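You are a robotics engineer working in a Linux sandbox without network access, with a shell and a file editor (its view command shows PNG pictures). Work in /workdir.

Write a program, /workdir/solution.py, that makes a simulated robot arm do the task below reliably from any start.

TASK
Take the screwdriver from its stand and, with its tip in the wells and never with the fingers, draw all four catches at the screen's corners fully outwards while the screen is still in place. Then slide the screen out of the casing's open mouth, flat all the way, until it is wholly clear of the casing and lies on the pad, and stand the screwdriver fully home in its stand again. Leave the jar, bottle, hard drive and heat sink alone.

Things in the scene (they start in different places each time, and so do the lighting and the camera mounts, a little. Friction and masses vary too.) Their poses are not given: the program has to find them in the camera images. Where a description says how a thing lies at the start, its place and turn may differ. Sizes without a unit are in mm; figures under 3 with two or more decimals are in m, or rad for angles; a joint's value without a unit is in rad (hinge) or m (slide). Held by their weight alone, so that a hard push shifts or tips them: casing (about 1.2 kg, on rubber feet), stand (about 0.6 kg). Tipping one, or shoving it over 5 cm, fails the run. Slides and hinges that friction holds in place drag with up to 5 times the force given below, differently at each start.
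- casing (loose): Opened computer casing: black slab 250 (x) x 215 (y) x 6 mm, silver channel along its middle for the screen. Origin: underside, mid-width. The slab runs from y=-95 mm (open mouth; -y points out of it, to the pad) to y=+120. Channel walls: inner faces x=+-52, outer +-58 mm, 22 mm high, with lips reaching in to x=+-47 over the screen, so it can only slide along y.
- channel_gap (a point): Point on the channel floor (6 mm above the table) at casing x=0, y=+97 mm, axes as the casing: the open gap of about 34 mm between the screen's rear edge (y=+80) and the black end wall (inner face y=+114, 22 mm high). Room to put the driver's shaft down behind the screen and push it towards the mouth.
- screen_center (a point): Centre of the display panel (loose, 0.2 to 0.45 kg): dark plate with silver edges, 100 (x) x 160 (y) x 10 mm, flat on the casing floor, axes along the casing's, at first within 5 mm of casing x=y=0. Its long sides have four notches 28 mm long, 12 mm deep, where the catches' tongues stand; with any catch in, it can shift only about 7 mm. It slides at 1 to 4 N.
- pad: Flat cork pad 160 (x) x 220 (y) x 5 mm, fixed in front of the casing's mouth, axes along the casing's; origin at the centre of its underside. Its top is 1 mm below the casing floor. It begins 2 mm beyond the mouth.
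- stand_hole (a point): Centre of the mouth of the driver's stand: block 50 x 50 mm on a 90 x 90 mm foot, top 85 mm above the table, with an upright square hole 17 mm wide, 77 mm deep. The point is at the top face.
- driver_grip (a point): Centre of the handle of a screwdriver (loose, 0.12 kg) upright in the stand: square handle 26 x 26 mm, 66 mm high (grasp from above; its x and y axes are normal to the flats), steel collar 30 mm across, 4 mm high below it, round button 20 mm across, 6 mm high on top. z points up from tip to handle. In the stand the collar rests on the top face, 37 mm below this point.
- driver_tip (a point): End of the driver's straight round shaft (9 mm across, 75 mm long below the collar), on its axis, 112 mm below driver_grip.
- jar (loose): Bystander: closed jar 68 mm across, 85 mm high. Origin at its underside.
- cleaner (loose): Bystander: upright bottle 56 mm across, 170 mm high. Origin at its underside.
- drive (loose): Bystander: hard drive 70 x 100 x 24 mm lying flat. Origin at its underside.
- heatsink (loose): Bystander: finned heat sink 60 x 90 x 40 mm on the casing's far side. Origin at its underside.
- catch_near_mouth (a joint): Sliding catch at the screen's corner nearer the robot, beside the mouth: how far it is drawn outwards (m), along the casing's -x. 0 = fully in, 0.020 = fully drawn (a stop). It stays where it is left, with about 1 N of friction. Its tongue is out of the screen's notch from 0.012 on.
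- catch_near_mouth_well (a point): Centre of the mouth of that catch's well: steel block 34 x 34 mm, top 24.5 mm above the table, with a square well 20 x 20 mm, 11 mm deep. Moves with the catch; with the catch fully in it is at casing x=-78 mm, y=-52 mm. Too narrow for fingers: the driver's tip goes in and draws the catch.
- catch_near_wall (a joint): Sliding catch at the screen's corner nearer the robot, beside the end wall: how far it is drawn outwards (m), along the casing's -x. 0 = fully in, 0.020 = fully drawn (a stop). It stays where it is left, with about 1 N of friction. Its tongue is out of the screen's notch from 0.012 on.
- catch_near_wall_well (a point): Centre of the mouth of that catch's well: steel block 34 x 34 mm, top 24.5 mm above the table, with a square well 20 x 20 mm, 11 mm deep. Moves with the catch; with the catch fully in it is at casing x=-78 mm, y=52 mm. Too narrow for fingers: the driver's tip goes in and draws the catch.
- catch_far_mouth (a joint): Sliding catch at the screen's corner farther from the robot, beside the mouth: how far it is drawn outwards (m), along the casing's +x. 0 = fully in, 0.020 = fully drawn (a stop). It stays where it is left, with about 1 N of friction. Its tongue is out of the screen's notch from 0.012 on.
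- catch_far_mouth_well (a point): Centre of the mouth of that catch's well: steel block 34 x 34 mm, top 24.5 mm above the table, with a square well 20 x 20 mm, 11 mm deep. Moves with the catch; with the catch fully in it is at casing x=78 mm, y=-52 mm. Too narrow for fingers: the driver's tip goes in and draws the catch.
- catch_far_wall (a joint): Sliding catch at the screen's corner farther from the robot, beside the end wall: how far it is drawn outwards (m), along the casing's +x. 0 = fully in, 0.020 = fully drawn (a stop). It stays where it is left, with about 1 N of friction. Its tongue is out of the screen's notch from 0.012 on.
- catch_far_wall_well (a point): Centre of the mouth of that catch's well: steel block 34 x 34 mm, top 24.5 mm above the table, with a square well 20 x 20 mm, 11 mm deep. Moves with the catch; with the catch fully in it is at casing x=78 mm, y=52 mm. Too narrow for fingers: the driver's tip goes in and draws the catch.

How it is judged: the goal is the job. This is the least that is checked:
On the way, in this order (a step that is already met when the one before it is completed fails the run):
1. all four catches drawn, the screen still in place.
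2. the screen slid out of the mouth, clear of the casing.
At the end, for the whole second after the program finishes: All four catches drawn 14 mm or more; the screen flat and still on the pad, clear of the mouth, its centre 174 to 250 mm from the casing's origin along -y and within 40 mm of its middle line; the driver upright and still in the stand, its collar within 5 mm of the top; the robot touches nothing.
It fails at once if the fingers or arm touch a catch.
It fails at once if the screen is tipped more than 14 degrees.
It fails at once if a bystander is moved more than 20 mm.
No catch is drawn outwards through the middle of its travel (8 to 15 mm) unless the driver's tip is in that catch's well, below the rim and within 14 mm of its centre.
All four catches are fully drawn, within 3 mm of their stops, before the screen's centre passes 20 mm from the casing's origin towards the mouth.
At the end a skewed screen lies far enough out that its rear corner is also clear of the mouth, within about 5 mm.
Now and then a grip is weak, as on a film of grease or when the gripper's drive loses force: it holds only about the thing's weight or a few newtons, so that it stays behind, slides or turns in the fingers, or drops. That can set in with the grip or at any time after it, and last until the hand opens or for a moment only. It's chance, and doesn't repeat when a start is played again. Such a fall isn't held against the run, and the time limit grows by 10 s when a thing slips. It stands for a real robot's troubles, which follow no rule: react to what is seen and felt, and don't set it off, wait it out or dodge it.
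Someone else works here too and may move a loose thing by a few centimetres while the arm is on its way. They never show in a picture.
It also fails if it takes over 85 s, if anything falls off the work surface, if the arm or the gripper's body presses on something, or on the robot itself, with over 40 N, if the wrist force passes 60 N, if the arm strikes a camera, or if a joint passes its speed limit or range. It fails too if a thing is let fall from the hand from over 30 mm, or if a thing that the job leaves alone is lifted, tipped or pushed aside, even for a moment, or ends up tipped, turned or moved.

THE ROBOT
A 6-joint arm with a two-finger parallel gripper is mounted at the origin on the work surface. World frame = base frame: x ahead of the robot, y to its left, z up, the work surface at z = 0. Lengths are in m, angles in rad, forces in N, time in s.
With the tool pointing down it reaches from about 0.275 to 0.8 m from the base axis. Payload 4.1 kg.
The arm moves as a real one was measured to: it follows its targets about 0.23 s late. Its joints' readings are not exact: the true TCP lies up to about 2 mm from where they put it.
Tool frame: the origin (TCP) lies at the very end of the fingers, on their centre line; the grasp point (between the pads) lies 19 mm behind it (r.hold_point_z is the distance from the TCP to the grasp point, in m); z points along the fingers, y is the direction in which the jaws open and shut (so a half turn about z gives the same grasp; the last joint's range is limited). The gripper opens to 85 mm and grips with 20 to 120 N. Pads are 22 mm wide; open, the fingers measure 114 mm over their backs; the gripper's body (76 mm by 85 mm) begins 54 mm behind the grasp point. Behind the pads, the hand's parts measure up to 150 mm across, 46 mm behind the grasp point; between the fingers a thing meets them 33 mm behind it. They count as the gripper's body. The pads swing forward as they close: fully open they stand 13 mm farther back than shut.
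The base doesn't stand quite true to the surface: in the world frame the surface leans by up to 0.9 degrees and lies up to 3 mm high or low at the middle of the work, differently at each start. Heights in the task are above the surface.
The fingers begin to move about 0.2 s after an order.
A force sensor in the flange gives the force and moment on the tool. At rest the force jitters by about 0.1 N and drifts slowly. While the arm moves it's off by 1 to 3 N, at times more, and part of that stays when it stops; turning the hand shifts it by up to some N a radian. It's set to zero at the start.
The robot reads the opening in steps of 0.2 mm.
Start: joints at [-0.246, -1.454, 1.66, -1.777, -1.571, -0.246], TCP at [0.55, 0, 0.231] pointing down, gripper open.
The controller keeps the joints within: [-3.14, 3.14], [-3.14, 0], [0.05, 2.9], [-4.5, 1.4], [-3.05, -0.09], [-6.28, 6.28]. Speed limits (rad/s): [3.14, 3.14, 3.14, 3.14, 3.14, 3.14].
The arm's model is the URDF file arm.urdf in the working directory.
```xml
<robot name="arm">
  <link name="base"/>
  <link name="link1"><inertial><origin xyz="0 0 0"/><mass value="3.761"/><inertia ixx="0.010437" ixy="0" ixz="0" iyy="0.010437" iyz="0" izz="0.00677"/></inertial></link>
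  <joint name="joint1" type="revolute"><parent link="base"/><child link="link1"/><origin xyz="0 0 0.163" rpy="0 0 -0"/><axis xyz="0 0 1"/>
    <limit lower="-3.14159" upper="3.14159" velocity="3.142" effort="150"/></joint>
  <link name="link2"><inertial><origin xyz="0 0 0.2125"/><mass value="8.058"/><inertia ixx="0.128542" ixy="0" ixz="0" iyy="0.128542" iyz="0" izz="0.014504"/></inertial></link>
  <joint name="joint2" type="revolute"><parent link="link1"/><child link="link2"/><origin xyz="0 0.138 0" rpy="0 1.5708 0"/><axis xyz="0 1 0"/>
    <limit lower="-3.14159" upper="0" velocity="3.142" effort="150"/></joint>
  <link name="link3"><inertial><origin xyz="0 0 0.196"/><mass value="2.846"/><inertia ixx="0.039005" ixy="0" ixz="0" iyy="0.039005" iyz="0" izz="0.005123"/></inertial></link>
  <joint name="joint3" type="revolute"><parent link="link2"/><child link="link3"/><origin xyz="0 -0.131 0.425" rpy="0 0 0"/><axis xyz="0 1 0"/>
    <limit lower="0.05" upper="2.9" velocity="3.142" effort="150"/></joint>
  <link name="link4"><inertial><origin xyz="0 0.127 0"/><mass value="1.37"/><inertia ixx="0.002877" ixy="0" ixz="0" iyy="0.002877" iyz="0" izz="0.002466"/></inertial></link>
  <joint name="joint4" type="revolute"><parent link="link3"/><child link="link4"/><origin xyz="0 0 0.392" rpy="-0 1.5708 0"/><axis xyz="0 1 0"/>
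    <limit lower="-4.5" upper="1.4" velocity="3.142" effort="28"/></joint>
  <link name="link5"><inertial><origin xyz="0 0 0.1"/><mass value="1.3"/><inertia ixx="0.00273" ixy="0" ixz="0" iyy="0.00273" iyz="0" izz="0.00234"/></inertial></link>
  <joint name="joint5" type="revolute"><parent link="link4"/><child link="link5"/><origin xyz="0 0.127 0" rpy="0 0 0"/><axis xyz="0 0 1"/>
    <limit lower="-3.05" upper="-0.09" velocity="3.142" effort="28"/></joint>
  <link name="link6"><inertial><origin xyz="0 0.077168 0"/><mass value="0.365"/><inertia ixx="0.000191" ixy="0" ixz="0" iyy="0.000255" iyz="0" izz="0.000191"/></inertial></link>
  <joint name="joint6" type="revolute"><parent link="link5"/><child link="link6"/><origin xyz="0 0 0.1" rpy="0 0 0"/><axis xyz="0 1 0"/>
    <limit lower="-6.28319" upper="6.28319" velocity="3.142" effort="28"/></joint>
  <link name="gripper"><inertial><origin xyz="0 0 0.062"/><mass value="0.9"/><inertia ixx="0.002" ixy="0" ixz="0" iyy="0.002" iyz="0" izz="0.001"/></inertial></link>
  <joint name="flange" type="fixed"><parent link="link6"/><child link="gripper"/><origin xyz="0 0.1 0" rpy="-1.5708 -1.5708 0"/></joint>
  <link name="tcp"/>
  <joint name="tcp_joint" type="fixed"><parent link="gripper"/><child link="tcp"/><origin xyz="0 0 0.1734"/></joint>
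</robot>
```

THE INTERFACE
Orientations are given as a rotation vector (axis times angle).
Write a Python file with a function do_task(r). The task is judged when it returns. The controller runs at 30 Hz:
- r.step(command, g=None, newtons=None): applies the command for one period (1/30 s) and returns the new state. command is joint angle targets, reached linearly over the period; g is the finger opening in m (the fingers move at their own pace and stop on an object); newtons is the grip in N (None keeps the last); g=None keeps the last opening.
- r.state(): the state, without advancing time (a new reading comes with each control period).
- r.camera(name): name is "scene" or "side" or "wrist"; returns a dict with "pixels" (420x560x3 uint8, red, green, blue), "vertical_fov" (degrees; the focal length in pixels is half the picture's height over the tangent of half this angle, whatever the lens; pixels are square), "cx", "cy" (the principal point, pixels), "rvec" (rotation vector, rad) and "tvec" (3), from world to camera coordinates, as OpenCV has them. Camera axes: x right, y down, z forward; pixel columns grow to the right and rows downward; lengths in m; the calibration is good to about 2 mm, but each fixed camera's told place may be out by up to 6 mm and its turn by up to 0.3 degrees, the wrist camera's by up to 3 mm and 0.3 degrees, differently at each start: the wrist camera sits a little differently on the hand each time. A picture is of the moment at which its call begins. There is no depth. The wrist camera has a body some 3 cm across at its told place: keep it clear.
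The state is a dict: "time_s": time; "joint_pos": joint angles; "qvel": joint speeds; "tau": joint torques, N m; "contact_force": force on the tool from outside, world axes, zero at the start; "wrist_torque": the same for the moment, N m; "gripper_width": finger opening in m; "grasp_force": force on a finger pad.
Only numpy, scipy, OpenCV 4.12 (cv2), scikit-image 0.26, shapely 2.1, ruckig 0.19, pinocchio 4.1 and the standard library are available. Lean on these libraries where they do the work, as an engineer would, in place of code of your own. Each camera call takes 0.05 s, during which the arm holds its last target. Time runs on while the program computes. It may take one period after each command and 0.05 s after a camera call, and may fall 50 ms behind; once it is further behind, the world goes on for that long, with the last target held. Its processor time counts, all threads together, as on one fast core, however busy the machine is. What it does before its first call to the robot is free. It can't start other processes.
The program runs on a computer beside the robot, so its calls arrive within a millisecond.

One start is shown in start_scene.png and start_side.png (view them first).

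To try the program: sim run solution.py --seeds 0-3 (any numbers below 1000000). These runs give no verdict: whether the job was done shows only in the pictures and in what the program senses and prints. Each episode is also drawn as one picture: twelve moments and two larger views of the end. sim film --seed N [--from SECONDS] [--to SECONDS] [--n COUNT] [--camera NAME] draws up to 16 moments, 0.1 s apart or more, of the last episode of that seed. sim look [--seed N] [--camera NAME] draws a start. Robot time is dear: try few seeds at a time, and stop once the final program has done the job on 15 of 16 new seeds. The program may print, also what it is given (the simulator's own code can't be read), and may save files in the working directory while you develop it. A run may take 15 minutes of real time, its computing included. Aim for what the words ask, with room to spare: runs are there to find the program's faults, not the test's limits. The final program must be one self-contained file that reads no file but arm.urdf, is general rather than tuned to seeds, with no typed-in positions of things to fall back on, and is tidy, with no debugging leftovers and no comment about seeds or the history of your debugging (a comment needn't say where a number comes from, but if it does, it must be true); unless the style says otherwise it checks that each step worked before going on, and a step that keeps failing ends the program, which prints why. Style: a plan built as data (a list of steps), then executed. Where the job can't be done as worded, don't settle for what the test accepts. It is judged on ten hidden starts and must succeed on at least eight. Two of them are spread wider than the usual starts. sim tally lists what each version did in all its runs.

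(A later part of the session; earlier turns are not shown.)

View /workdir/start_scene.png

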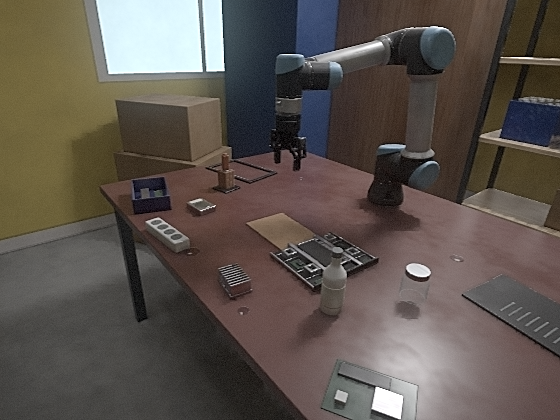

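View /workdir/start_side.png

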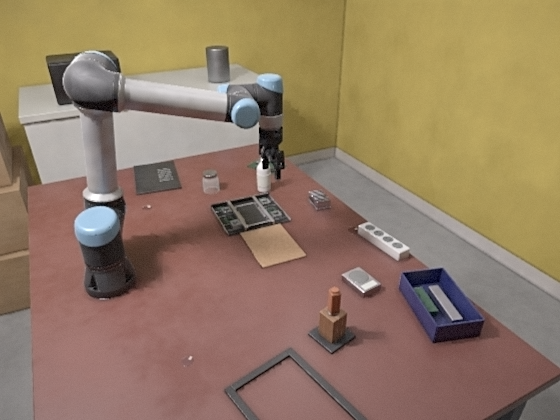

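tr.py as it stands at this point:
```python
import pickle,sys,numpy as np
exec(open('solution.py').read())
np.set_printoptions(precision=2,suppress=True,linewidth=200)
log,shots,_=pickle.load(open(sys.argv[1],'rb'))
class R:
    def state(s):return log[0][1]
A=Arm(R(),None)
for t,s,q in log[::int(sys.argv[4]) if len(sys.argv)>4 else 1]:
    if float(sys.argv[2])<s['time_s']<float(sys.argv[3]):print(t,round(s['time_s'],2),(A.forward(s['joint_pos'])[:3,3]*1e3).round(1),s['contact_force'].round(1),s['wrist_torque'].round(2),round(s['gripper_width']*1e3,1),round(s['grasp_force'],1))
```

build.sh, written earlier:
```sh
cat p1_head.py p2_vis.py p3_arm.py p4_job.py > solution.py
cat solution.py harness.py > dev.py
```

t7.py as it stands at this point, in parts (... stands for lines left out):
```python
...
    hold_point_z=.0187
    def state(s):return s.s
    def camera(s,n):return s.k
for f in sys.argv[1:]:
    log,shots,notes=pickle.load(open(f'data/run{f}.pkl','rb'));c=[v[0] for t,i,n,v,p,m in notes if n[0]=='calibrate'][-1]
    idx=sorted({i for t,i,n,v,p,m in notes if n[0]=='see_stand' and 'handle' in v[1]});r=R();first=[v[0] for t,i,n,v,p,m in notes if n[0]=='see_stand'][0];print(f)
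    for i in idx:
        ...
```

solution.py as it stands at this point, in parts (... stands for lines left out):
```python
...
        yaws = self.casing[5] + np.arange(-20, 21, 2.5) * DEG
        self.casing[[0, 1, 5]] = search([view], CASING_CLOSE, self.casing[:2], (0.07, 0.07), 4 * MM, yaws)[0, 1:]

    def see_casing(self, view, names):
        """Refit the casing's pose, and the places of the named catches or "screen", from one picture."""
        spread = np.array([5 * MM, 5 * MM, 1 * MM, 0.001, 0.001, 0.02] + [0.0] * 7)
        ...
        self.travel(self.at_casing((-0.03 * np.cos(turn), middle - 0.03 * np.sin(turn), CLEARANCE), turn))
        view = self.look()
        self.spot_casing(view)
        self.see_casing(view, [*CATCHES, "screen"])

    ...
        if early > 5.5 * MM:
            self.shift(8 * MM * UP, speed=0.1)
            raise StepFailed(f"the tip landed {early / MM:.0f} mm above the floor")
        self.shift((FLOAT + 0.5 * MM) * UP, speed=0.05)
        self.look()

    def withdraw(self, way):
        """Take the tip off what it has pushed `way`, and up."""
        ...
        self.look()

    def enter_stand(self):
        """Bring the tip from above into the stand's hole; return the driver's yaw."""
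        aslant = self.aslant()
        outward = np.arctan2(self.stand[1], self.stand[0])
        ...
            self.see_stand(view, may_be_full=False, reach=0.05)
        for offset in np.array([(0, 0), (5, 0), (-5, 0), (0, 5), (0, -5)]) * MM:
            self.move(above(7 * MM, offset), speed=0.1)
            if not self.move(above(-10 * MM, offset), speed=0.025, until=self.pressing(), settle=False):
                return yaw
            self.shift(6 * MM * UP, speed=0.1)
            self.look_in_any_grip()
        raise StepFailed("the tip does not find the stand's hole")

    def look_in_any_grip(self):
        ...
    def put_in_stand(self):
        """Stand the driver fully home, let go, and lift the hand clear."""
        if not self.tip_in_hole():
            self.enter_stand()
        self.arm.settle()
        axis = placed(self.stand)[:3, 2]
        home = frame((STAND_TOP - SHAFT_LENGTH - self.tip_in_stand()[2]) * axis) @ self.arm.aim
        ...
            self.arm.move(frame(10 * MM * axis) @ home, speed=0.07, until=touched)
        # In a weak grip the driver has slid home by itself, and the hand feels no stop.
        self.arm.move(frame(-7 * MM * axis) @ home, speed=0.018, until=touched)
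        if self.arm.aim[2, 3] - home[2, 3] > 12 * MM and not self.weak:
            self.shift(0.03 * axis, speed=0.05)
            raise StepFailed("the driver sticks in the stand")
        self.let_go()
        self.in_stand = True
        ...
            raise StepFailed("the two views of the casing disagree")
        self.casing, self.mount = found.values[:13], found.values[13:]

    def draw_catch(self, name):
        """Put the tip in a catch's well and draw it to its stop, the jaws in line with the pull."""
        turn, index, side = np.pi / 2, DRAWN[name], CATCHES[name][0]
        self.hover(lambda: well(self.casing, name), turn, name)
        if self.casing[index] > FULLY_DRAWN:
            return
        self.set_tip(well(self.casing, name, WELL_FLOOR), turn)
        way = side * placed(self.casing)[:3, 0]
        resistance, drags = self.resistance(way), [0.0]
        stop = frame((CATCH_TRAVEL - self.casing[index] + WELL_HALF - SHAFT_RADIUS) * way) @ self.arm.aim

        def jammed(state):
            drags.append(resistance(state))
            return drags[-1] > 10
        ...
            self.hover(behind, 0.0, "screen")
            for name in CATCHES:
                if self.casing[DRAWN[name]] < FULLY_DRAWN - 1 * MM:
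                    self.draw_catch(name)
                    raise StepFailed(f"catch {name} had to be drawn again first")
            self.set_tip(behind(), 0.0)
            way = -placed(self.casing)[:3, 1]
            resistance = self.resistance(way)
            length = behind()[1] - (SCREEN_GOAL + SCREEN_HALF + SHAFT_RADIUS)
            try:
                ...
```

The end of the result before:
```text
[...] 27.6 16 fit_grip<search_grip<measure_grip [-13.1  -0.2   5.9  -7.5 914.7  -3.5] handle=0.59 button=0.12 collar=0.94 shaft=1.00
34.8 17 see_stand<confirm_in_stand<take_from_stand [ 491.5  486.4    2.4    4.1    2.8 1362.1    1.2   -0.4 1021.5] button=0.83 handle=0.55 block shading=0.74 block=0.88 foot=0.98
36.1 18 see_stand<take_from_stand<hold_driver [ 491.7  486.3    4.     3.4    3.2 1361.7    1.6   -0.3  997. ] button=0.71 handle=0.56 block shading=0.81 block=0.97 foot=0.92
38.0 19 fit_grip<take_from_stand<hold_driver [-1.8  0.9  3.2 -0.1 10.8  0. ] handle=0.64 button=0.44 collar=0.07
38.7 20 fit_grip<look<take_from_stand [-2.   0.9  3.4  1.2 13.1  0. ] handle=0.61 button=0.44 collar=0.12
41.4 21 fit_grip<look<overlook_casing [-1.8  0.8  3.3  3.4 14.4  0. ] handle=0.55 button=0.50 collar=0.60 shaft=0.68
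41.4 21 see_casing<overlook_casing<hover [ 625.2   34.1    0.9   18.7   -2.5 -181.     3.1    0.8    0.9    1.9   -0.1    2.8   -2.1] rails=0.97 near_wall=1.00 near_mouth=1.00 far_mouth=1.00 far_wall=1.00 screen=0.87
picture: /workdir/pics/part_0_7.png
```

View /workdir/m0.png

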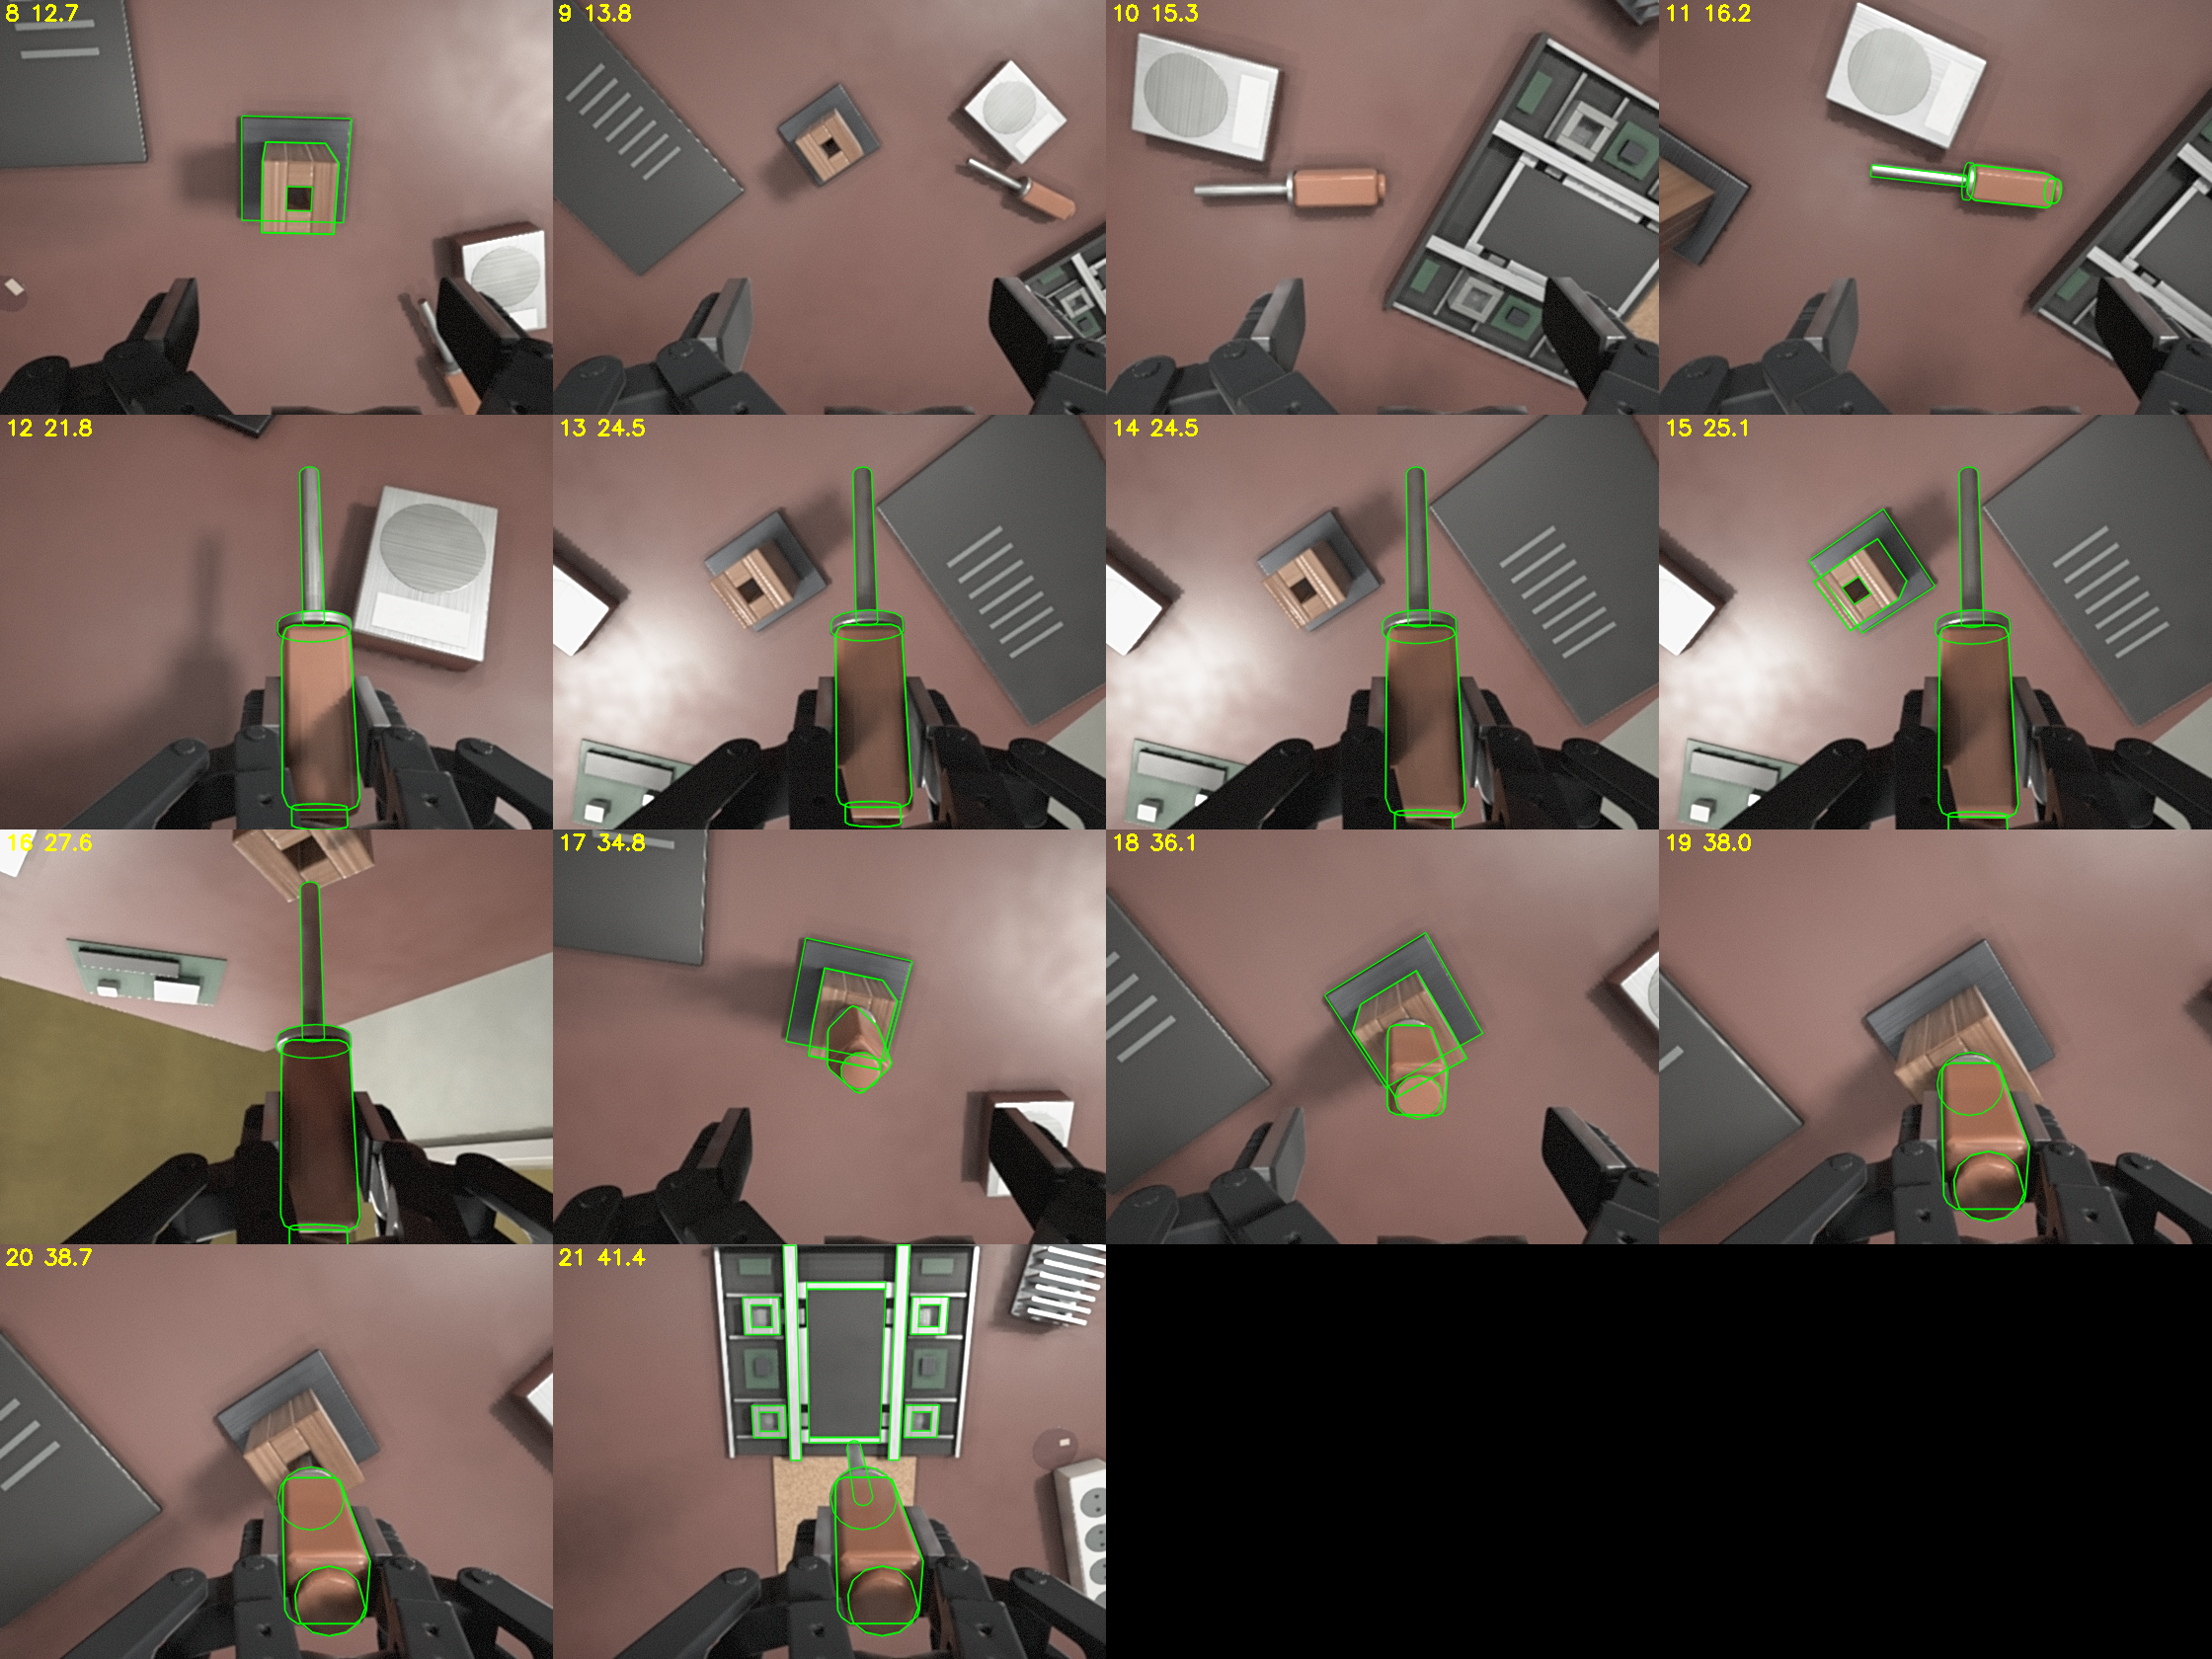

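```bash
cd /workdir; python tr.py data/run41.pkl 19 21.5 5; python - <<'E'
s=open('p4_job.py').read()
def rep(a,b):
    global s
    assert s.count(a)==1,(s.count(a),a)
    s=s.replace(a,b)
rep('''speed=0.05)
        self.look()

    def withdraw''','''speed=0.05)

    def withdraw''')
rep('''WELL_FLOOR), turn)
''','''WELL_FLOOR), turn)
        self.see_casing(self.look(), [name])
        off_centre = self.tip_in_casing() - well(self.casing, name)
        if np.abs(off_centre[:2]).max() > WELL_HALF - 2 * MM:
            raise StepFailed("the tip is not in the well")
''')
rep('''        stop = frame((CATCH_TRAVEL - self.casing[index] + WELL_HALF - SHAFT_RADIUS) * way) @ self.arm.aim
''','''        length = CATCH_TRAVEL - self.casing[index] + WELL_HALF - SHAFT_RADIUS - side * off_centre[0]
        stop = frame(length * way) @ self.arm.aim
''')
rep('''            self.set_tip(behind(), 0.0)
''','''            self.set_tip(behind(), 0.0)
            self.look()
''')
rep('''            if not self.move(above(-10 * MM, offset), speed=0.025, until=self.pressing(), settle=False):
                return yaw
            self.shift(6 * MM * UP, speed=0.1)
            self.look_in_any_grip()
''','''            before = self.tip()[2] - self.arm.pose[2, 3]
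            blocked = self.move(above(-10 * MM, offset), speed=0.025, until=self.pressing())
            self.look_in_any_grip()
            if not blocked and self.tip()[2] - self.arm.pose[2, 3] < before + 6 * MM:
                return
            self.shift(6 * MM * UP, speed=0.1)
''')
rep("Bring the tip from above into the stand's hole; return the driver's yaw.","Bring the tip from above into the stand's hole, trying a little to each side if it is blocked.")
rep("            self.enter_stand()\n        self.arm.settle()\n","            self.enter_stand()\n")
rep("> 12 * MM and not self.weak:","> (25 if self.weak else 12) * MM:")
open('p4_job.py','w').write(s)
E
sh build.sh
cat > t8.py <<'E'
exec(open('t7.py').read().split('for f in sys')[0])
for f in sys.argv[1:]:
    log,shots,notes=pickle.load(open(f'data/run{f}.pkl','rb'));c=[v[0] for t,i,n,v,p,m in notes if n[0]=='calibrate'][-1];r=R();out=[]
    for k,(t,i,n,v,p,m) in enumerate(notes):
        if n[:4]==['fit_grip','look','set_tip','draw_catch']:
            _,_,r.s,r.k=shots[i];J=Job(r);J.mount=c[13:];J.casing=[x[3][0] for x in notes[:k] if x[2][0]=='see_casing'][-1].copy();J.grip=np.zeros(6);J.grip_seen=J.grip_bias=np.r_[v[0],0][:6]
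            tip=J.tip_in_casing();name=[a for a,b in CATCHES.items() if np.all(np.sign(tip[:2])==b)][0]
            try:view=J.look()
            except StepFailed as e:print(e);continue
            try:J.see_casing(view,[name])
            except StepFailed as e:print(e)
            F=fit([view],casing_model,J.casing,[1e-9]+[0]*12,(2,));print(f,name,round(F.support[name],2),round(F.support['rails'],2),(J.tip_in_casing()-well(J.casing,name))*1e3,round(J.casing[DRAWN[name]]*1e3,1))
E
python t8.py 8 9 10 37 39 40 41
```

```bash
cd /workdir; cat p3_arm.py p4_job.py | head -c 29000
```

```text
pick_up 19.12 [614.2 246.9  42.9] [-1.8 -1.  -0.1] [-1.08 -0.3   0.05] 41.9 0.0
move 19.28 [614.3 246.9  40.1] [-2.4 -0.7  0.8] [-1.   -0.28  0.04] 41.9 0.0
pick_up 19.45 [614.4 246.9  40. ] [-2.4 -0.8  0.9] [-0.99 -0.27  0.05] 41.9 0.0
pick_up 19.62 [614.4 246.9  37.2] [-2.8 -0.8  1. ] [-1.   -0.27  0.03] 41.9 0.0
pick_up 19.78 [614.4 246.9  32.4] [-2.6 -1.   0.7] [-1.03 -0.27  0.06] 41.9 0.0
pick_up 19.95 [614.4 246.9  27.4] [-2.8 -0.8  1.3] [-1.   -0.26  0.04] 41.9 0.0
pick_up 20.12 [614.4 246.9  22.4] [-2.6 -0.2  1.3] [-0.99 -0.28  0.04] 41.9 0.0
pick_up 20.28 [614.4 246.9  17.4] [-2.1 -0.7  1. ] [-1.01 -0.29  0.03] 41.9 0.0
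close_on 20.45 [614.3 246.9  15.1] [-2.7 -1.   1. ] [-1.01 -0.27  0.06] 41.9 0.0
close_on 20.62 [614.4 246.9  15. ] [-2.7 -1.   1.2] [-1.01 -0.27  0.06] 41.9 0.0
close_on 20.78 [614.5 246.9  15.2] [-2.9 -0.9  3. ] [-0.68 -0.17  0.06] 24.4 79.6
move 20.95 [614.5 246.9  15.2] [-2.1 -0.6  1.5] [-0.92 -0.34 -0.02] 24.4 79.5
move 21.12 [614.2 246.9  19.7] [-2.6 -0.8 -1.6] [-1.27 -0.36  0.05] 24.4 79.4
move 21.28 [614.3 246.8  37.7] [-2.1 -0.8 -1.5] [-1.22 -0.35  0.04] 24.4 79.4
move 21.45 [614.5 246.9  60.5] [-2.4 -0.5  0.2] [-1.15 -0.35  0.04] 24.4 79.4
8 near_wall 1.0 0.91 [-0.3 -0.2 15. ] -0.0
8 near_mouth 0.99 0.89 [-0.5 -0.  15.6] 1.4
8 far_mouth 1.0 0.72 [ 0.5  0.1 15.9] 1.5
8 far_wall 1.0 0.77 [ 0.4  0.3 15.5] 2.0
9 near_wall 1.0 0.92 [-1.5  0.5 15.3] 1.7
9 near_mouth 0.99 1.0 [-1.3  0.7 15.2] 2.9
9 far_mouth 0.96 0.93 [-0.  -0.2 15.4] 4.7
9 far_wall 1.0 0.85 [-0.1  0.1 14.9] 0.1
10 near_wall 0.99 0.88 [-1.2  0.6 16.5] 0.7
10 near_mouth 0.98 0.88 [-1.1  0.4 16.9] 0.1
10 far_mouth 0.99 0.98 [ 0.3  0.8 16.5] 0.8
10 far_wall 0.96 0.93 [ 0.3  1.1 16.6] 1.1
37 near_wall 1.0 0.84 [-0.6  0.6 15.4] 0.6
37 near_mouth 1.0 0.87 [-1.2 -1.8 16.9] 3.7
37 far_mouth 0.96 1.0 [ 0.1 -0.5 17.3] 3.0
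37 far_wall 1.0 0.95 [ 0.3 -0.4 16.9] 0.6
39 near_wall 0.97 0.84 [-0.8  0.2 16.6] 0.3
39 near_mouth 0.99 0.95 [-0.1  2.3 17.5] 1.5
39 far_mouth 1.0 0.9 [-0.2 -1.9 17.2] 1.4
39 far_wall 1.0 0.8 [-0.5 -1.6 17.6] 3.7
40 near_wall 1.0 0.85 [-1.3 -0.1 15.7] 1.2
40 near_mouth 0.96 0.79 [-0.1 -0.3 17.2] 3.8
40 far_mouth 0.96 0.97 [-0.1 -0.8 15.4] 3.0
40 far_wall 1.0 0.78 [ 0.5 -0.3 15.1] 4.3
41 near_wall 1.0 0.85 [-0.9 -0.  15.5] 2.3
41 near_mouth 1.0 0.86 [-0.8  0.3 16.1] 0.3
41 far_mouth 1.0 0.98 [ 0.   0.3 16.8] 0.9
41 far_wall 1.0 0.82 [ 0.  -0.8 16.5] 1.7
```

```text

# ---------------------------------------------------------------- the arm

LEAD = 0.10             # s; targets are sent this far ahead of the path, against the servo's lag
JOINT_SPEED = 2.2       # rad/s
TURN_SPEED = 2.0        # rad/s
WRIST_WIND = 4.5        # rad; the hand turns the long way round rather than wind the last joint further
FLANGE_TO_TCP = 0.1734


def pointing_down(position, yaw):
    return frame(position, (0, 0, yaw)) @ frame(rotvec=(np.pi, 0, 0))


class Arm:
    """Straight moves of the tool, which a watcher of the robot's state can cut short."""

    def __init__(self, robot, observer):
        self.model = pin.buildModelFromUrdf("arm.urdf")
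        self.data = self.model.createData()
        self.tcp = self.model.getFrameId("tcp")
        self.robot, self.observer = robot, observer
        self.state = robot.state()
        self.target = np.array(self.state["joint_pos"])

    def forward(self, joints):
        pin.framesForwardKinematics(self.model, self.data, joints)
        return self.data.oMf[self.tcp].homogeneous.copy()

    def inverse(self, pose, joints):
        for _ in range(12):
            error = pin.log6(pin.SE3(np.linalg.solve(self.forward(joints), pose))).vector
            if np.abs(error).max() < 1e-5:
                if np.all((joints > self.model.lowerPositionLimit + 0.03)
                          & (joints < self.model.upperPositionLimit - 0.03)):
                    return joints
                break
            joints = joints + np.linalg.solve(pin.computeFrameJacobian(self.model, self.data, joints, self.tcp), error)
        raise StepFailed(f"the arm cannot reach {pose[:3, 3].round(3)}")

    @property
    def pose(self):
        return self.forward(np.array(self.state["joint_pos"]))

    @property
    def aim(self):
        return self.forward(self.target)

    def step(self, command=None, **grip):
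        self.state = self.robot.step(self.target if command is None else command, **grip)
        self.observer(self.state)
        return self.state

    def path(self, goal, speed, acceleration):
        """Joint targets, one per period, along the straight line from the present target to `goal`."""
        start = self.aim
        turn = wrap(heading(goal) - heading(start))
        if abs(self.target[5] - turn) > WRIST_WIND and abs(turn) > np.pi / 3 and turn * self.target[5] < 0:
            turn -= 2 * np.pi * np.sign(turn)
        tilt = pin.log3((frame(rotvec=-turn * UP) @ goal)[:3, :3] @ start[:3, :3].T)
        shift = goal[:3, 3] - start[:3, 3]
        length, angle = np.linalg.norm(shift) + 1e-5, np.hypot(turn, np.linalg.norm(tilt)) + 1e-5
        knots, joints = np.linspace(0, 1, int(length / 0.01 + angle / 0.05) + 2), [self.target]
        for share in knots[1:]:
            pose = frame(rotvec=share * turn * UP) @ frame(rotvec=share * tilt) @ start
            pose[:3, 3] = start[:3, 3] + share * shift
            joints.append(self.inverse(pose, joints[-1]))
        joints = np.array(joints)
        steepest = np.abs(np.diff(joints, axis=0)).max() / knots[1] + 1e-5
        limits, profile = ruckig.InputParameter(1), ruckig.Trajectory(1)
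        limits.target_position = [1.0]
        limits.max_velocity = [min(speed / length, TURN_SPEED / angle, JOINT_SPEED / steepest)]
        limits.max_acceleration = [min(acceleration / length, 6 / steepest)]
        limits.max_jerk = [7 * limits.max_acceleration[0]]
        ruckig.Ruckig(1).calculate(limits, profile)
        times = np.minimum(np.arange(1, int(profile.duration / DT) + 2) * DT, profile.duration)
        shares = [profile.at_time(t)[0][0] for t in times]
        return np.array([np.interp(shares, knots, column) for column in joints.T]).T

    def move(self, goal, speed=0.5, acceleration=1.3, until=None, settle=True):
        """Move the tool to `goal`. Return True if `until(state)` stopped it first."""
        for target in self.path(goal, speed, acceleration):
            command, self.target = target + (target - self.target) * LEAD / DT, target
            self.step(command)
            if until and until(self.state):
                return self.halt()
        return settle and self.settle(until)

    def settle(self, until=None):
        for _ in range(15):
            self.step()
            if until and until(self.state):
                return self.halt()
            behind = np.abs(self.state["joint_pos"] - self.target).max()
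            if behind < 1.2e-3 and np.abs(self.state["qvel"]).max() < 0.015:
                break
        return False

    def halt(self):
        """Go back to where the arm is now, since it is still following older targets."""
        self.target = np.array(self.state["joint_pos"])
        for _ in range(5):
            self.step()
        return True

    def shift(self, by, **options):
        return self.move(frame(by) @ self.aim, **options)

    def fingers(self, opening, newtons=None):
        """Order an opening and wait until the fingers have stopped; return the opening reached."""
        widths = [self.step(g=opening, newtons=newtons)["gripper_width"]]
        while len(widths) < 60 and (len(widths) < 11 or np.ptp(widths[-3:]) > 0.3 * MM):
            widths.append(self.step()["gripper_width"])
        return widths[-1]

    def load(self):
        """Force and moment on the tool, averaged over a moment at rest."""
        states = [self.state, self.step(), self.step()]
        return [np.mean([state[key] for state in states], axis=0) for key in ("contact_force", "wrist_torque")]


# ---------------------------------------------------------------- the job

OPEN = 85 * MM
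EMPTY = 18 * MM             # fingers closer than this hold nothing
GRIP = 80.0                 # N
GRASP_HEIGHT = 124 * MM     # above the tip; any lower and the button would meet the hand
CLEARANCE = 0.19            # what is carried across the table passes above the bottle
STAND_VIEW = 0.21           # height of the empty fingers while the camera looks at the stand
HOVER = WELL_RIM + 10 * MM  # height of the tip between the wells
FLOAT = 4 * MM              # height of the tip above a floor while it pulls or pushes
TOUCH = 4.0                 # N
FULLY_DRAWN = 18.5 * MM
SCREEN_GOAL = -205 * MM
PICK_TILT = 35 * DEG        # the hand leans this far over the handle of a lying driver
PICK_OPENING = 42 * MM
FINGERS = box((-11, 0, 11), (-35, -28, -21, -13, 13, 21, 28, 35), (0, -10, -20, -35))

# A grip is how the driver lies in the hand: x, y and z of its grasp place, its roll and pitch, and
# its spin about its own axis; all are 0 when it is held true.
GRIP_SPREAD = (3 * MM, 1.5 * MM, 3 * MM, 0.005, 0.04, 0)
CASING_SPREAD = (0.01, 0.01, 4 * MM, 0.01, 0.01, 0.05, *[4 * MM] * 4, 2 * MM, 5 * MM, 0.01)
MOUNT_SPREAD = (2 * MM,) * 3 + (0.003,) * 3
STAND_SPREAD = (0.01, 0.01, 3 * MM, 0.003, 0.003, 0.2)


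class Job:
    """What is known about the scene, and the skills that the plan's steps use."""

    def __init__(self, robot):
        self.robot = robot
        self.arm = Arm(robot, self.feel)
        self.mount = np.zeros(6)        # correction to the wrist camera's told pose
        self.casing = np.zeros(13)      # see casing_model
        self.stand = np.zeros(9)        # see standing_driver
        self.no_stand_at = []           # places that the fixed cameras suggested in vain
        self.casing_lost = False
        self.grip = None                # how the driver lies in the hand; None when it is not held
        self.grip_seen = np.zeros(6)    # how the camera saw it lie when the fingers had closed
        self.grip_bias = np.zeros(6)    # what the camera sees of a true grip
        self.grip_width = 0.0
        self.regrips = 0
        self.weak = False               # the grip has given way since the fingers closed
        self.in_stand = True
        self.last_held = None           # joint angles at which the driver was last felt

    # ------------------------------------------------------------ frames

    def in_hand(self, grip):
        """The driver's frame in the tool's."""
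        return (frame(grip[:3] - self.robot.hold_point_z * UP, (grip[3], grip[4], 0))
                @ frame(rotvec=(np.pi, 0, 0)) @ frame(-GRASP_HEIGHT * UP))

    def tool_for(self, driver, grip=None):
        return driver @ np.linalg.inv(self.in_hand(self.grip if grip is None else grip))

    def upright(self, tip, yaw):
        """The frame of a driver that stands square on the table, which leans as the casing does."""
        return placed([*tip, *self.casing[3:5], yaw])

    def tip(self):
        return (self.arm.pose @ self.in_hand(self.grip))[:3, 3]

    def tip_in_casing(self):
        return apply(np.linalg.inv(placed(self.casing)), self.tip())

    def tip_in_stand(self):
        return apply(np.linalg.inv(placed(self.stand)), self.tip())

    def tip_in_hole(self):
        x, y, z = self.tip_in_stand()
        return np.hypot(x, y) < 12 * MM and z < STAND_TOP - 3 * MM

    def holding(self):
        """Whether anything is between the pads, however weakly gripped."""
        return self.grip is not None and self.arm.state["gripper_width"] > EMPTY and self.arm.state["grasp_force"] > 0.1

    def aslant(self):
        return self.grip[4] > 30 * DEG

    def table_height(self, x, y):
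        T = placed(self.casing)
        return T[2, 3] - T[:2, 2] @ ((x, y) - T[:2, 3]) / T[2, 2]

    def over_casing(self):
        x, y, _ = self.tip_in_casing()
        return abs(x) < 0.125 and -0.2 < y < 0.12

    # ------------------------------------------------------------ seeing and feeling

    def fixed_views(self):
        return [View(self.robot.camera(name)) for name in ("scene", "side")]

    def wrist_view(self):
        view = View(self.robot.camera("wrist"))
        view.correct(self.mount)
        return view

    def hide_fingers(self, view):
        half = self.arm.state["gripper_width"] / 2 / MM
        back = 13 * (2 * half * MM / OPEN) ** 2
        for s in (-1, 1):
            view.hide(apply(self.arm.pose, box((-11, 11), (s * half, s * (half + 8)), (-38 - back, -back))))
            view.hide(apply(self.arm.pose, box((-19, 19), (s * (half + 1), s * 70), (-75, -36 - back))))
        return view

    def feel(self, state):
        """Called with every new state: note a grip that gives way, and where the driver was last held."""
        if self.grip is not None:
            if self.holding():
                self.last_held = np.array(state["joint_pos"])
            if state["grasp_force"] < 0.85 * GRIP or abs(state["gripper_width"] - self.grip_width) > 3 * MM:
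                self.weak = True

    def seen_in_hand(self, grip):
        """The held driver's frame in the world, its spin included."""
        return self.arm.pose @ self.in_hand(grip) @ frame(rotvec=grip[5] * UP)

    def fit_grip(self, view, guesses, looseness=1.0):
        """Fit the driver in the hand. The first guess is the expected one, and wins when it is nearly the best."""
        def model(grip):
            return driver_parts(self.seen_in_hand(grip))[:-1 if shaft_hidden else None]

        def merit(found):
            return (sum(found.support.values()) + 2 * found.support["handle"]) / (len(found.support) + 2)

        shaft_hidden = self.tip_in_hole()
        spread = looseness * np.array(GRIP_SPREAD)
        if self.aslant():
            spread[[3, 5]] = 0.05, 0.2
        expected, *others = (fit([view], model, guess, spread, (8, 4, 2)) for guess in guesses)
        return max([expected, *(found for found in others if merit(found) > merit(expected) + 0.06)], key=merit)

    def search_grip(self, view):
        """Find the driver in the hand, however far it has slid or turned."""
        scale = 0.25
        gain = cv2.resize(view.cues()[HANDLE_HUE] - 0.4, None, fx=scale, fy=scale, interpolation=cv2.INTER_AREA)
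        tool, body = self.arm.pose, np.vstack([HANDLE[::2], BUTTON[1::4]])

        def overlap(grip):
            outline = view.outline(apply(tool @ self.in_hand(grip), body), scale)
            return (cv2.fillConvexPoly(np.zeros_like(gain), outline, 1) * gain).sum()

        expected = self.grip + self.grip_bias
        trials = [expected + (x * MM, 0, z * MM, 0, pitch * DEG, 0)
                  for x in range(-12, 13, 4) for z in range(-10, 41, 5) for pitch in range(-36, 37, 6)]
        return self.fit_grip(view, [expected, *sorted(trials, key=overlap)[-8:]], looseness=2)

    def measure_grip(self):
        """Take the driver's place in the hand from a new picture, and return that with the hand masked."""
        if not self.holding():
            raise Slipped("the driver has dropped")
        view = self.wrist_view()
        found = self.search_grip(view)
        self.grip, self.grip_seen = found.values - self.grip_bias, found.values
        return self.allow_for_driver(view, found)

    def allow_for_driver(self, view, found):
        """Mask driver and fingers, and draw the tip's estimate towards the line of sight on which it is seen."""
        seen = self.seen_in_hand(found.values)
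        if found.support.get("shaft", 0) > 0.5:
            sight = seen[:3, 3] - view.position()
            miss = seen[:3, 3] - self.tip()
            miss -= sight * (miss @ sight) / (sight @ sight)
            self.grip = self.grip + np.r_[0.6 * miss @ self.arm.pose[:3, :3], 0, 0, 0]
        for body in (HANDLE, BUTTON, COLLAR, SHAFT):
            view.hide(apply(seen, body))
        return self.hide_fingers(view)

    def look(self):
        """A picture from the wrist with the hand masked; a driver in it is checked for slip."""
        def moved(found):
            change = found.values - self.grip_seen
            return np.linalg.norm(change[:3]) > 5 * MM or abs(change[4]) > 2.5 * DEG

        if self.grip is None:
            return self.hide_fingers(self.wrist_view())
        if self.weak:
            raise Slipped("the grip gave way")
        view = self.wrist_view()
        found = self.fit_grip(view, [self.grip_seen])
        if moved(found) or found.support["handle"] < 0.45:
            found = self.search_grip(view)
        if moved(found):
            self.weak = True
            raise Slipped("the driver has moved in the fingers")
        return self.allow_for_driver(view, found)

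    def spot_casing(self, view):
        """Find the casing in a wrist picture from high up, within some centimetres of where it was."""
        yaws = self.casing[5] + np.arange(-20, 21, 2.5) * DEG
        self.casing[[0, 1, 5]] = search([view], CASING_CLOSE, self.casing[:2], (0.07, 0.07), 4 * MM, yaws)[0, 1:]

    def see_casing(self, view, names):
        """Refit the casing's pose, and the places of the named catches or "screen", from one picture."""
        spread = np.array([5 * MM, 5 * MM, 1 * MM, 0.001, 0.001, 0.02] + [0.0] * 7)
        self.casing_lost = True
        guess = fit([view], casing_model, self.casing, spread, (8, 4)).values
        for name in names:
            if name == "screen":
                index, choices = SCREEN_Y, guess[SCREEN_Y] + np.arange(-16, 17, 2) * MM
                spread[SCREEN_X:] = 5 * MM, 3 * MM, 0.05
            else:
                index, choices = DRAWN[name], np.arange(0, 21, 2) * MM
                spread[index] = 3 * MM
            guess[index] = scan(view, casing_model, guess, index, choices, name)
        found = fit([view], casing_model, guess, spread, (4, 2))
        for name in ("rails", *names):
            if found.support[name] < 0.5:
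                raise StepFailed(f"the casing is not as expected ({name})")
        self.casing, self.casing_lost = found.values, False

    def spot_stand(self, views):
        """Find the stand roughly in the fixed cameras, anywhere but on the casing and the pad."""
        places = search(views, STAND_FAR, WORK_CENTRE, WORK_REACH, 8 * MM, [0.0])
        x, y, _ = apply(np.linalg.inv(placed(self.casing)), np.c_[places[:, 1:3], np.zeros(len(places))]).T
        possible = (np.abs(x) > 0.11) | (y < -0.34) | (y > 0.14)
        for place in self.no_stand_at:
            possible &= np.linalg.norm(places[:, 1:3] - place, axis=1) > 0.05
        score, *self.stand[:2], _ = places[possible][0]
        if score < 0.2:
            raise StepFailed("no stand is seen")

    def see_stand(self, view, may_be_full, reach=0.09):
        """Find the stand near where it was; return whether the driver is in it."""
        _, x, y, yaw = search([view], STAND_CLOSE, self.stand[:2], (reach, reach), 4 * MM,
                              np.arange(0, 90, 7.5) * DEG)[0]
        guess = np.array([x, y, self.table_height(x, y), *self.casing[3:5], yaw, 0, 0, 0])
        found = fit([view], empty_stand_model, guess, (*STAND_SPREAD, 0, 0, 0), (10, 5, 2))
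        full = may_be_full and found.support["hole"] < 0.6
        if full:
            guesses = [self.stand, *(np.r_[guess[:8], turn * DEG] for turn in range(0, 90, 18))]
            found = best_fit([view], full_stand_model, guesses, (*STAND_SPREAD, 0, 0, 0.3),
                             ("handle", "button", "block", "foot"), (12, 6, 3))
            found = fit([view], full_stand_model, found.values, (*STAND_SPREAD, 1 * MM, 1 * MM, 0.3), (4, 2))
            if found.support["handle"] + found.support["button"] < 0.45:
                raise StepFailed("the driver is not seen standing home")
        if found.support["block"] + found.support["foot"] < 0.9:
            raise StepFailed("the stand is not seen where it was expected")
        self.stand = found.values
        return full

    # ------------------------------------------------------------ moving

    def move(self, goal, until=None, **options):
        """A move that ends in Slipped if the grip gives way. Return True if `until` stopped it."""
        if self.weak:
            return self.arm.move(goal, until=until, **options)
        stopped = self.arm.move(goal, until=lambda state: self.weak or (until and until(state)), **options)
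        if self.weak:
            raise Slipped("the grip gave way")
        return stopped

    def shift(self, by, **options):
        return self.move(frame(by) @ self.arm.aim, **options)

    def travel(self, goal):
        """Cross the table to `goal`, above everything on it."""
        def lifted(pose):
            lowest = pose[2, 3] if self.grip is None else min(pose[2, 3], (pose @ self.in_hand(self.grip))[2, 3])
            return frame(max(CLEARANCE - lowest, 0) * UP) @ pose

        if np.linalg.norm(goal[:2, 3] - self.arm.aim[:2, 3]) > 0.03:
            self.move(lifted(self.arm.aim), speed=0.3, settle=False)
            self.arm.move(lifted(goal), settle=False)
        self.arm.move(goal, speed=0.3)

    def pressing(self, newtons=TOUCH):
        """A watcher for something pushing the tool up, or the tip sideways, harder than it does now."""
        force, moment = self.arm.load()
        return lambda state: (state["contact_force"][2] - force[2] > newtons
                              or np.linalg.norm(state["wrist_torque"] - moment) > 0.2 * newtons)

    def resistance(self, way):
        """A gauge for the force against the tip's going `way`, from the moment, which is the steadier reading."""
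        lever = self.tip() - apply(self.arm.pose, -FLANGE_TO_TCP * UP)
        _, moment = self.arm.load()
        return lambda state: -np.cross(state["wrist_torque"] - moment, lever) @ way / (lever @ lever)

    def lower(self, goal):
        """Lower the tool towards `goal`, where a touch is expected; return how far above it that came."""
        touched = self.pressing()
        if not (self.move(frame(3 * MM * UP) @ goal, speed=0.028, until=touched, settle=False)
                or self.move(frame(-8 * MM * UP) @ goal, speed=0.013, until=touched)):
            self.weak = True
            raise Slipped("the driver met nothing firm")
        return self.arm.aim[2, 3] - goal[2, 3]

    def at_casing(self, point, turn):
        """The tool's pose that puts the tip at a point of the casing."""
        return self.tool_for(self.upright(apply(placed(self.casing), point), self.casing[5] + turn))

    def overlook_casing(self, turn):
        """Carry the driver high above the casing and find it afresh."""
        middle = 0.6 * self.casing[SCREEN_Y] if turn == 0 else 0.0
        self.travel(self.at_casing((-0.03 * np.cos(turn), middle - 0.03 * np.sin(turn), CLEARANCE), turn))
        view = self.look()
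        self.spot_casing(view)
        self.see_casing(view, [*CATCHES, "screen"])

    def hover(self, place, turn, name):
        """Bring the tip just above `place()`, a point of the casing, seeing the named part from there."""
        if self.casing_lost or not self.over_casing():
            self.overlook_casing(turn)
        rise = HOVER - self.tip_in_casing()[2]
        if rise > 3 * MM:
            self.shift(rise * UP, speed=0.1, settle=False)
        self.move(self.at_casing((*place()[:2], HOVER), turn), speed=0.25, acceleration=1.0)
        self.see_casing(self.look(), [name])
        goal = self.at_casing((*place()[:2], HOVER), turn)
        if np.linalg.norm(goal[:2, 3] - self.arm.aim[:2, 3]) > 2 * MM:
            self.move(goal, speed=0.1)

    def set_tip(self, point, turn):
        """Lower the tip until it touches the floor at a point of the casing, and float it just above."""
        early = self.lower(self.at_casing(point, turn))
        if early > 5.5 * MM:
            self.shift(8 * MM * UP, speed=0.1)
            raise StepFailed(f"the tip landed {early / MM:.0f} mm above the floor")
        self.shift((FLOAT + 0.5 * MM) * UP, speed=0.05)

    def withdraw(self, way):
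        """Take the tip off what it has pushed `way`, and up."""
        self.shift((HOVER - self.tip_in_casing()[2]) * UP - 8 * MM * way, speed=0.15)

    # ------------------------------------------------------------ getting hold of the driver

    def close_on(self, grip):
        """Close the fingers on the handle, which is expected to lie in them as `grip` says."""
        width = self.arm.fingers(0.0, GRIP)
        if not 22 * MM < width < (28 if self.in_stand else 36) * MM:
            self.arm.fingers(OPEN if self.in_stand else PICK_OPENING)
            raise StepFailed(f"the fingers closed to {width / MM:.0f} mm, not on the handle")
        self.grip, self.grip_width, self.weak = grip, width, False
        self.in_stand, self.last_held = False, self.arm.target

    def let_go(self, opening=OPEN):
        self.grip, self.weak = None, False
        self.arm.fingers(opening)

    def confirm_in_stand(self, yaw):
        """With the hand empty, see the driver standing home; from other sides too if the light is bad."""
        for turn in (yaw, yaw - np.pi / 2, yaw - np.pi):
            self.travel(pointing_down((*self.stand[:2], STAND_VIEW), turn))
            with suppress(StepFailed):
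                self.in_stand = self.see_stand(self.look(), may_be_full=True)
                break
        else:
            if self.last_held is None:
                self.no_stand_at.append(self.stand[:2].copy())
            self.spot_stand(self.fixed_views())
            raise StepFailed("the stand is not seen where it was expected")
        if not self.in_stand:
            raise StepFailed("the stand is empty")

    def take_from_stand(self):
        def grasp(above):
            driver = standing_driver(self.stand)
            yaw = heading(self.arm.aim) + wrap(heading(driver) - heading(self.arm.aim), np.pi / 2)
            place = apply(driver, HANDLE_CENTRE * UP) - HANDLE_CENTRE * placed(self.casing)[:3, 2]
            return frame(above * UP) @ self.tool_for(self.upright(place, yaw), np.zeros(6))

        if self.arm.state["gripper_width"] < OPEN - 5 * MM:
            self.let_go()
        self.confirm_in_stand(np.pi / 2)
        for _ in range(4):
            self.arm.move(grasp(62 * MM))
            self.see_stand(self.look(), may_be_full=True, reach=0.05)
            if np.linalg.norm(grasp(62 * MM)[:3, 3] - self.arm.aim[:3, 3]) < 6 * MM:
                break
        if self.arm.move(grasp(0), speed=0.12, until=self.pressing(8)):
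            self.arm.shift(0.04 * UP)
            raise StepFailed("the fingers met something on the way down")
        true = np.zeros(6)
        self.close_on(true)
        found = self.fit_grip(self.wrist_view(), [true])
        if found.support["handle"] < 0.25 or np.linalg.norm(found.values[:3]) > 9 * MM:
            self.let_go()
            self.in_stand = True
            raise StepFailed("the driver is not true in the fingers")
        self.grip_bias = self.grip_seen = found.values
        self.shift(0.045 * placed(self.casing)[:3, 2], speed=0.2)
        self.look()

    def enter_stand(self):
        """Bring the tip from above into the stand's hole, trying a little to each side if it is blocked."""
        aslant = self.aslant()
        outward = np.arctan2(self.stand[1], self.stand[0])
        yaw = outward + np.pi if aslant else heading(self.arm.aim)
        if aslant:
            # The hand will lean towards the robot's base. The stand is seen beside the slanting driver.
            beside = apply(frame(self.stand[:3], (0, 0, outward)), (0, 0.08, 0.27))
            self.travel(pointing_down(beside, yaw))
        elif np.hypot(*self.tip_in_stand()[:2]) > 0.02:
            self.travel(self.tool_for(self.upright((*self.stand[:2], CLEARANCE), yaw)))
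        self.see_stand(self.look_in_any_grip(), may_be_full=False)

        def above(height, offset=(0, 0)):
            hole = apply(placed(self.stand), (STAND_TOP + height) * UP)
            return self.tool_for(self.upright(hole, yaw) @ frame((*offset, 0)))

        if aslant:
            self.arm.move(above(0.08))
        self.arm.move(above(20 * MM), speed=0.25)
        view = self.look_in_any_grip()
        if not aslant:
            self.see_stand(view, may_be_full=False, reach=0.05)
        for offset in np.array([(0, 0), (5, 0), (-5, 0), (0, 5), (0, -5)]) * MM:
            self.move(above(7 * MM, offset), speed=0.1)
            before = self.tip()[2] - self.arm.pose[2, 3]
            blocked = self.move(above(-10 * MM, offset), speed=0.025, until=self.pressing())
            self.look_in_any_grip()
            if not blocked and self.tip()[2] - self.arm.pose[2, 3] < before + 6 * MM:
                return
            self.shift(6 * MM * UP, speed=0.1)
        raise StepFailed("the tip does not find the stand's hole")

    def look_in_any_grip(self):
        """Like `look`, but a driver that has slipped is measured where it now lies."""
        return self.measure_grip() if self.weak else self.look()

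    def put_in_stand(self):
        """Stand the driver fully home, let go, and lift the hand clear."""
        if not self.tip_in_hole():
            self.enter_stand()
        axis = placed(self.stand)[:3, 2]
        home = frame((STAND_TOP - SHAFT_LENGTH - self.tip_in_stand()[2]) * axis) @ self.arm.aim
        touched = self.pressing()
        if home[2, 3] + 10 * MM < self.arm.aim[2, 3]:
            self.arm.move(frame(10 * MM * axis) @ home, speed=0.07, until=touched)
        # In a weak grip the driver has slid home by itself, and the hand feels no stop.
        self.arm.move(frame(-7 * MM * axis) @ home, speed=0.018, until=touched)
        if self.arm.aim[2, 3] - home[2, 3] > (25 if self.weak else 12) * MM:
            self.shift(0.03 * axis, speed=0.05)
            raise StepFailed("the driver sticks in the stand")
        self.let_go()
        self.in_stand = True
        self.arm.shift((STAND_VIEW - self.arm.aim[2, 3]) * UP, speed=0.4, settle=False)

    def regrip(self):
        """Rest the driver's tip on what is below it, and open and close the fingers once."""
        driver = self.arm.pose @ self.in_hand(self.grip)
        height = self.tip_in_casing()[2]
        # Leaning a little on one pad keeps it from toppling while the fingers are open.
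        leaning = self.upright(driver[:3, 3], heading(driver)) @ frame(rotvec=(3 * DEG, 0, 0))
        self.arm.move(frame(min(HOVER - height, 0) * UP) @ self.tool_for(leaning), speed=0.2, acceleration=0.5)
        for _ in range(5):
            before = self.grip[2]
            touched = self.arm.shift(-7 * MM * UP, speed=0.018, until=self.pressing(2.5))
            self.measure_grip()
            if touched or self.grip[2] < before - 3 * MM:
                break
        # A weak grip lets the hand slide back down the handle, to where it should hold it.
        if self.grip[2] > 3 * MM:
            self.arm.shift(-self.grip[2] * UP, speed=0.018, until=self.pressing(7))
            self.measure_grip()
        grip, self.grip = self.grip, None
        self.regrips += 1
        for _ in range(min(1 + self.regrips, 4)):
            self.arm.step(g=40 * MM)
        self.close_on(grip)
        self.measure_grip()
        self.shift(max(HOVER - self.tip_in_casing()[2], 5 * MM) * UP, speed=0.1)
        self.look()

    def find_fallen(self):
        """Look for the dropped driver; return its values for `lying_driver`, or None if it is in th
```

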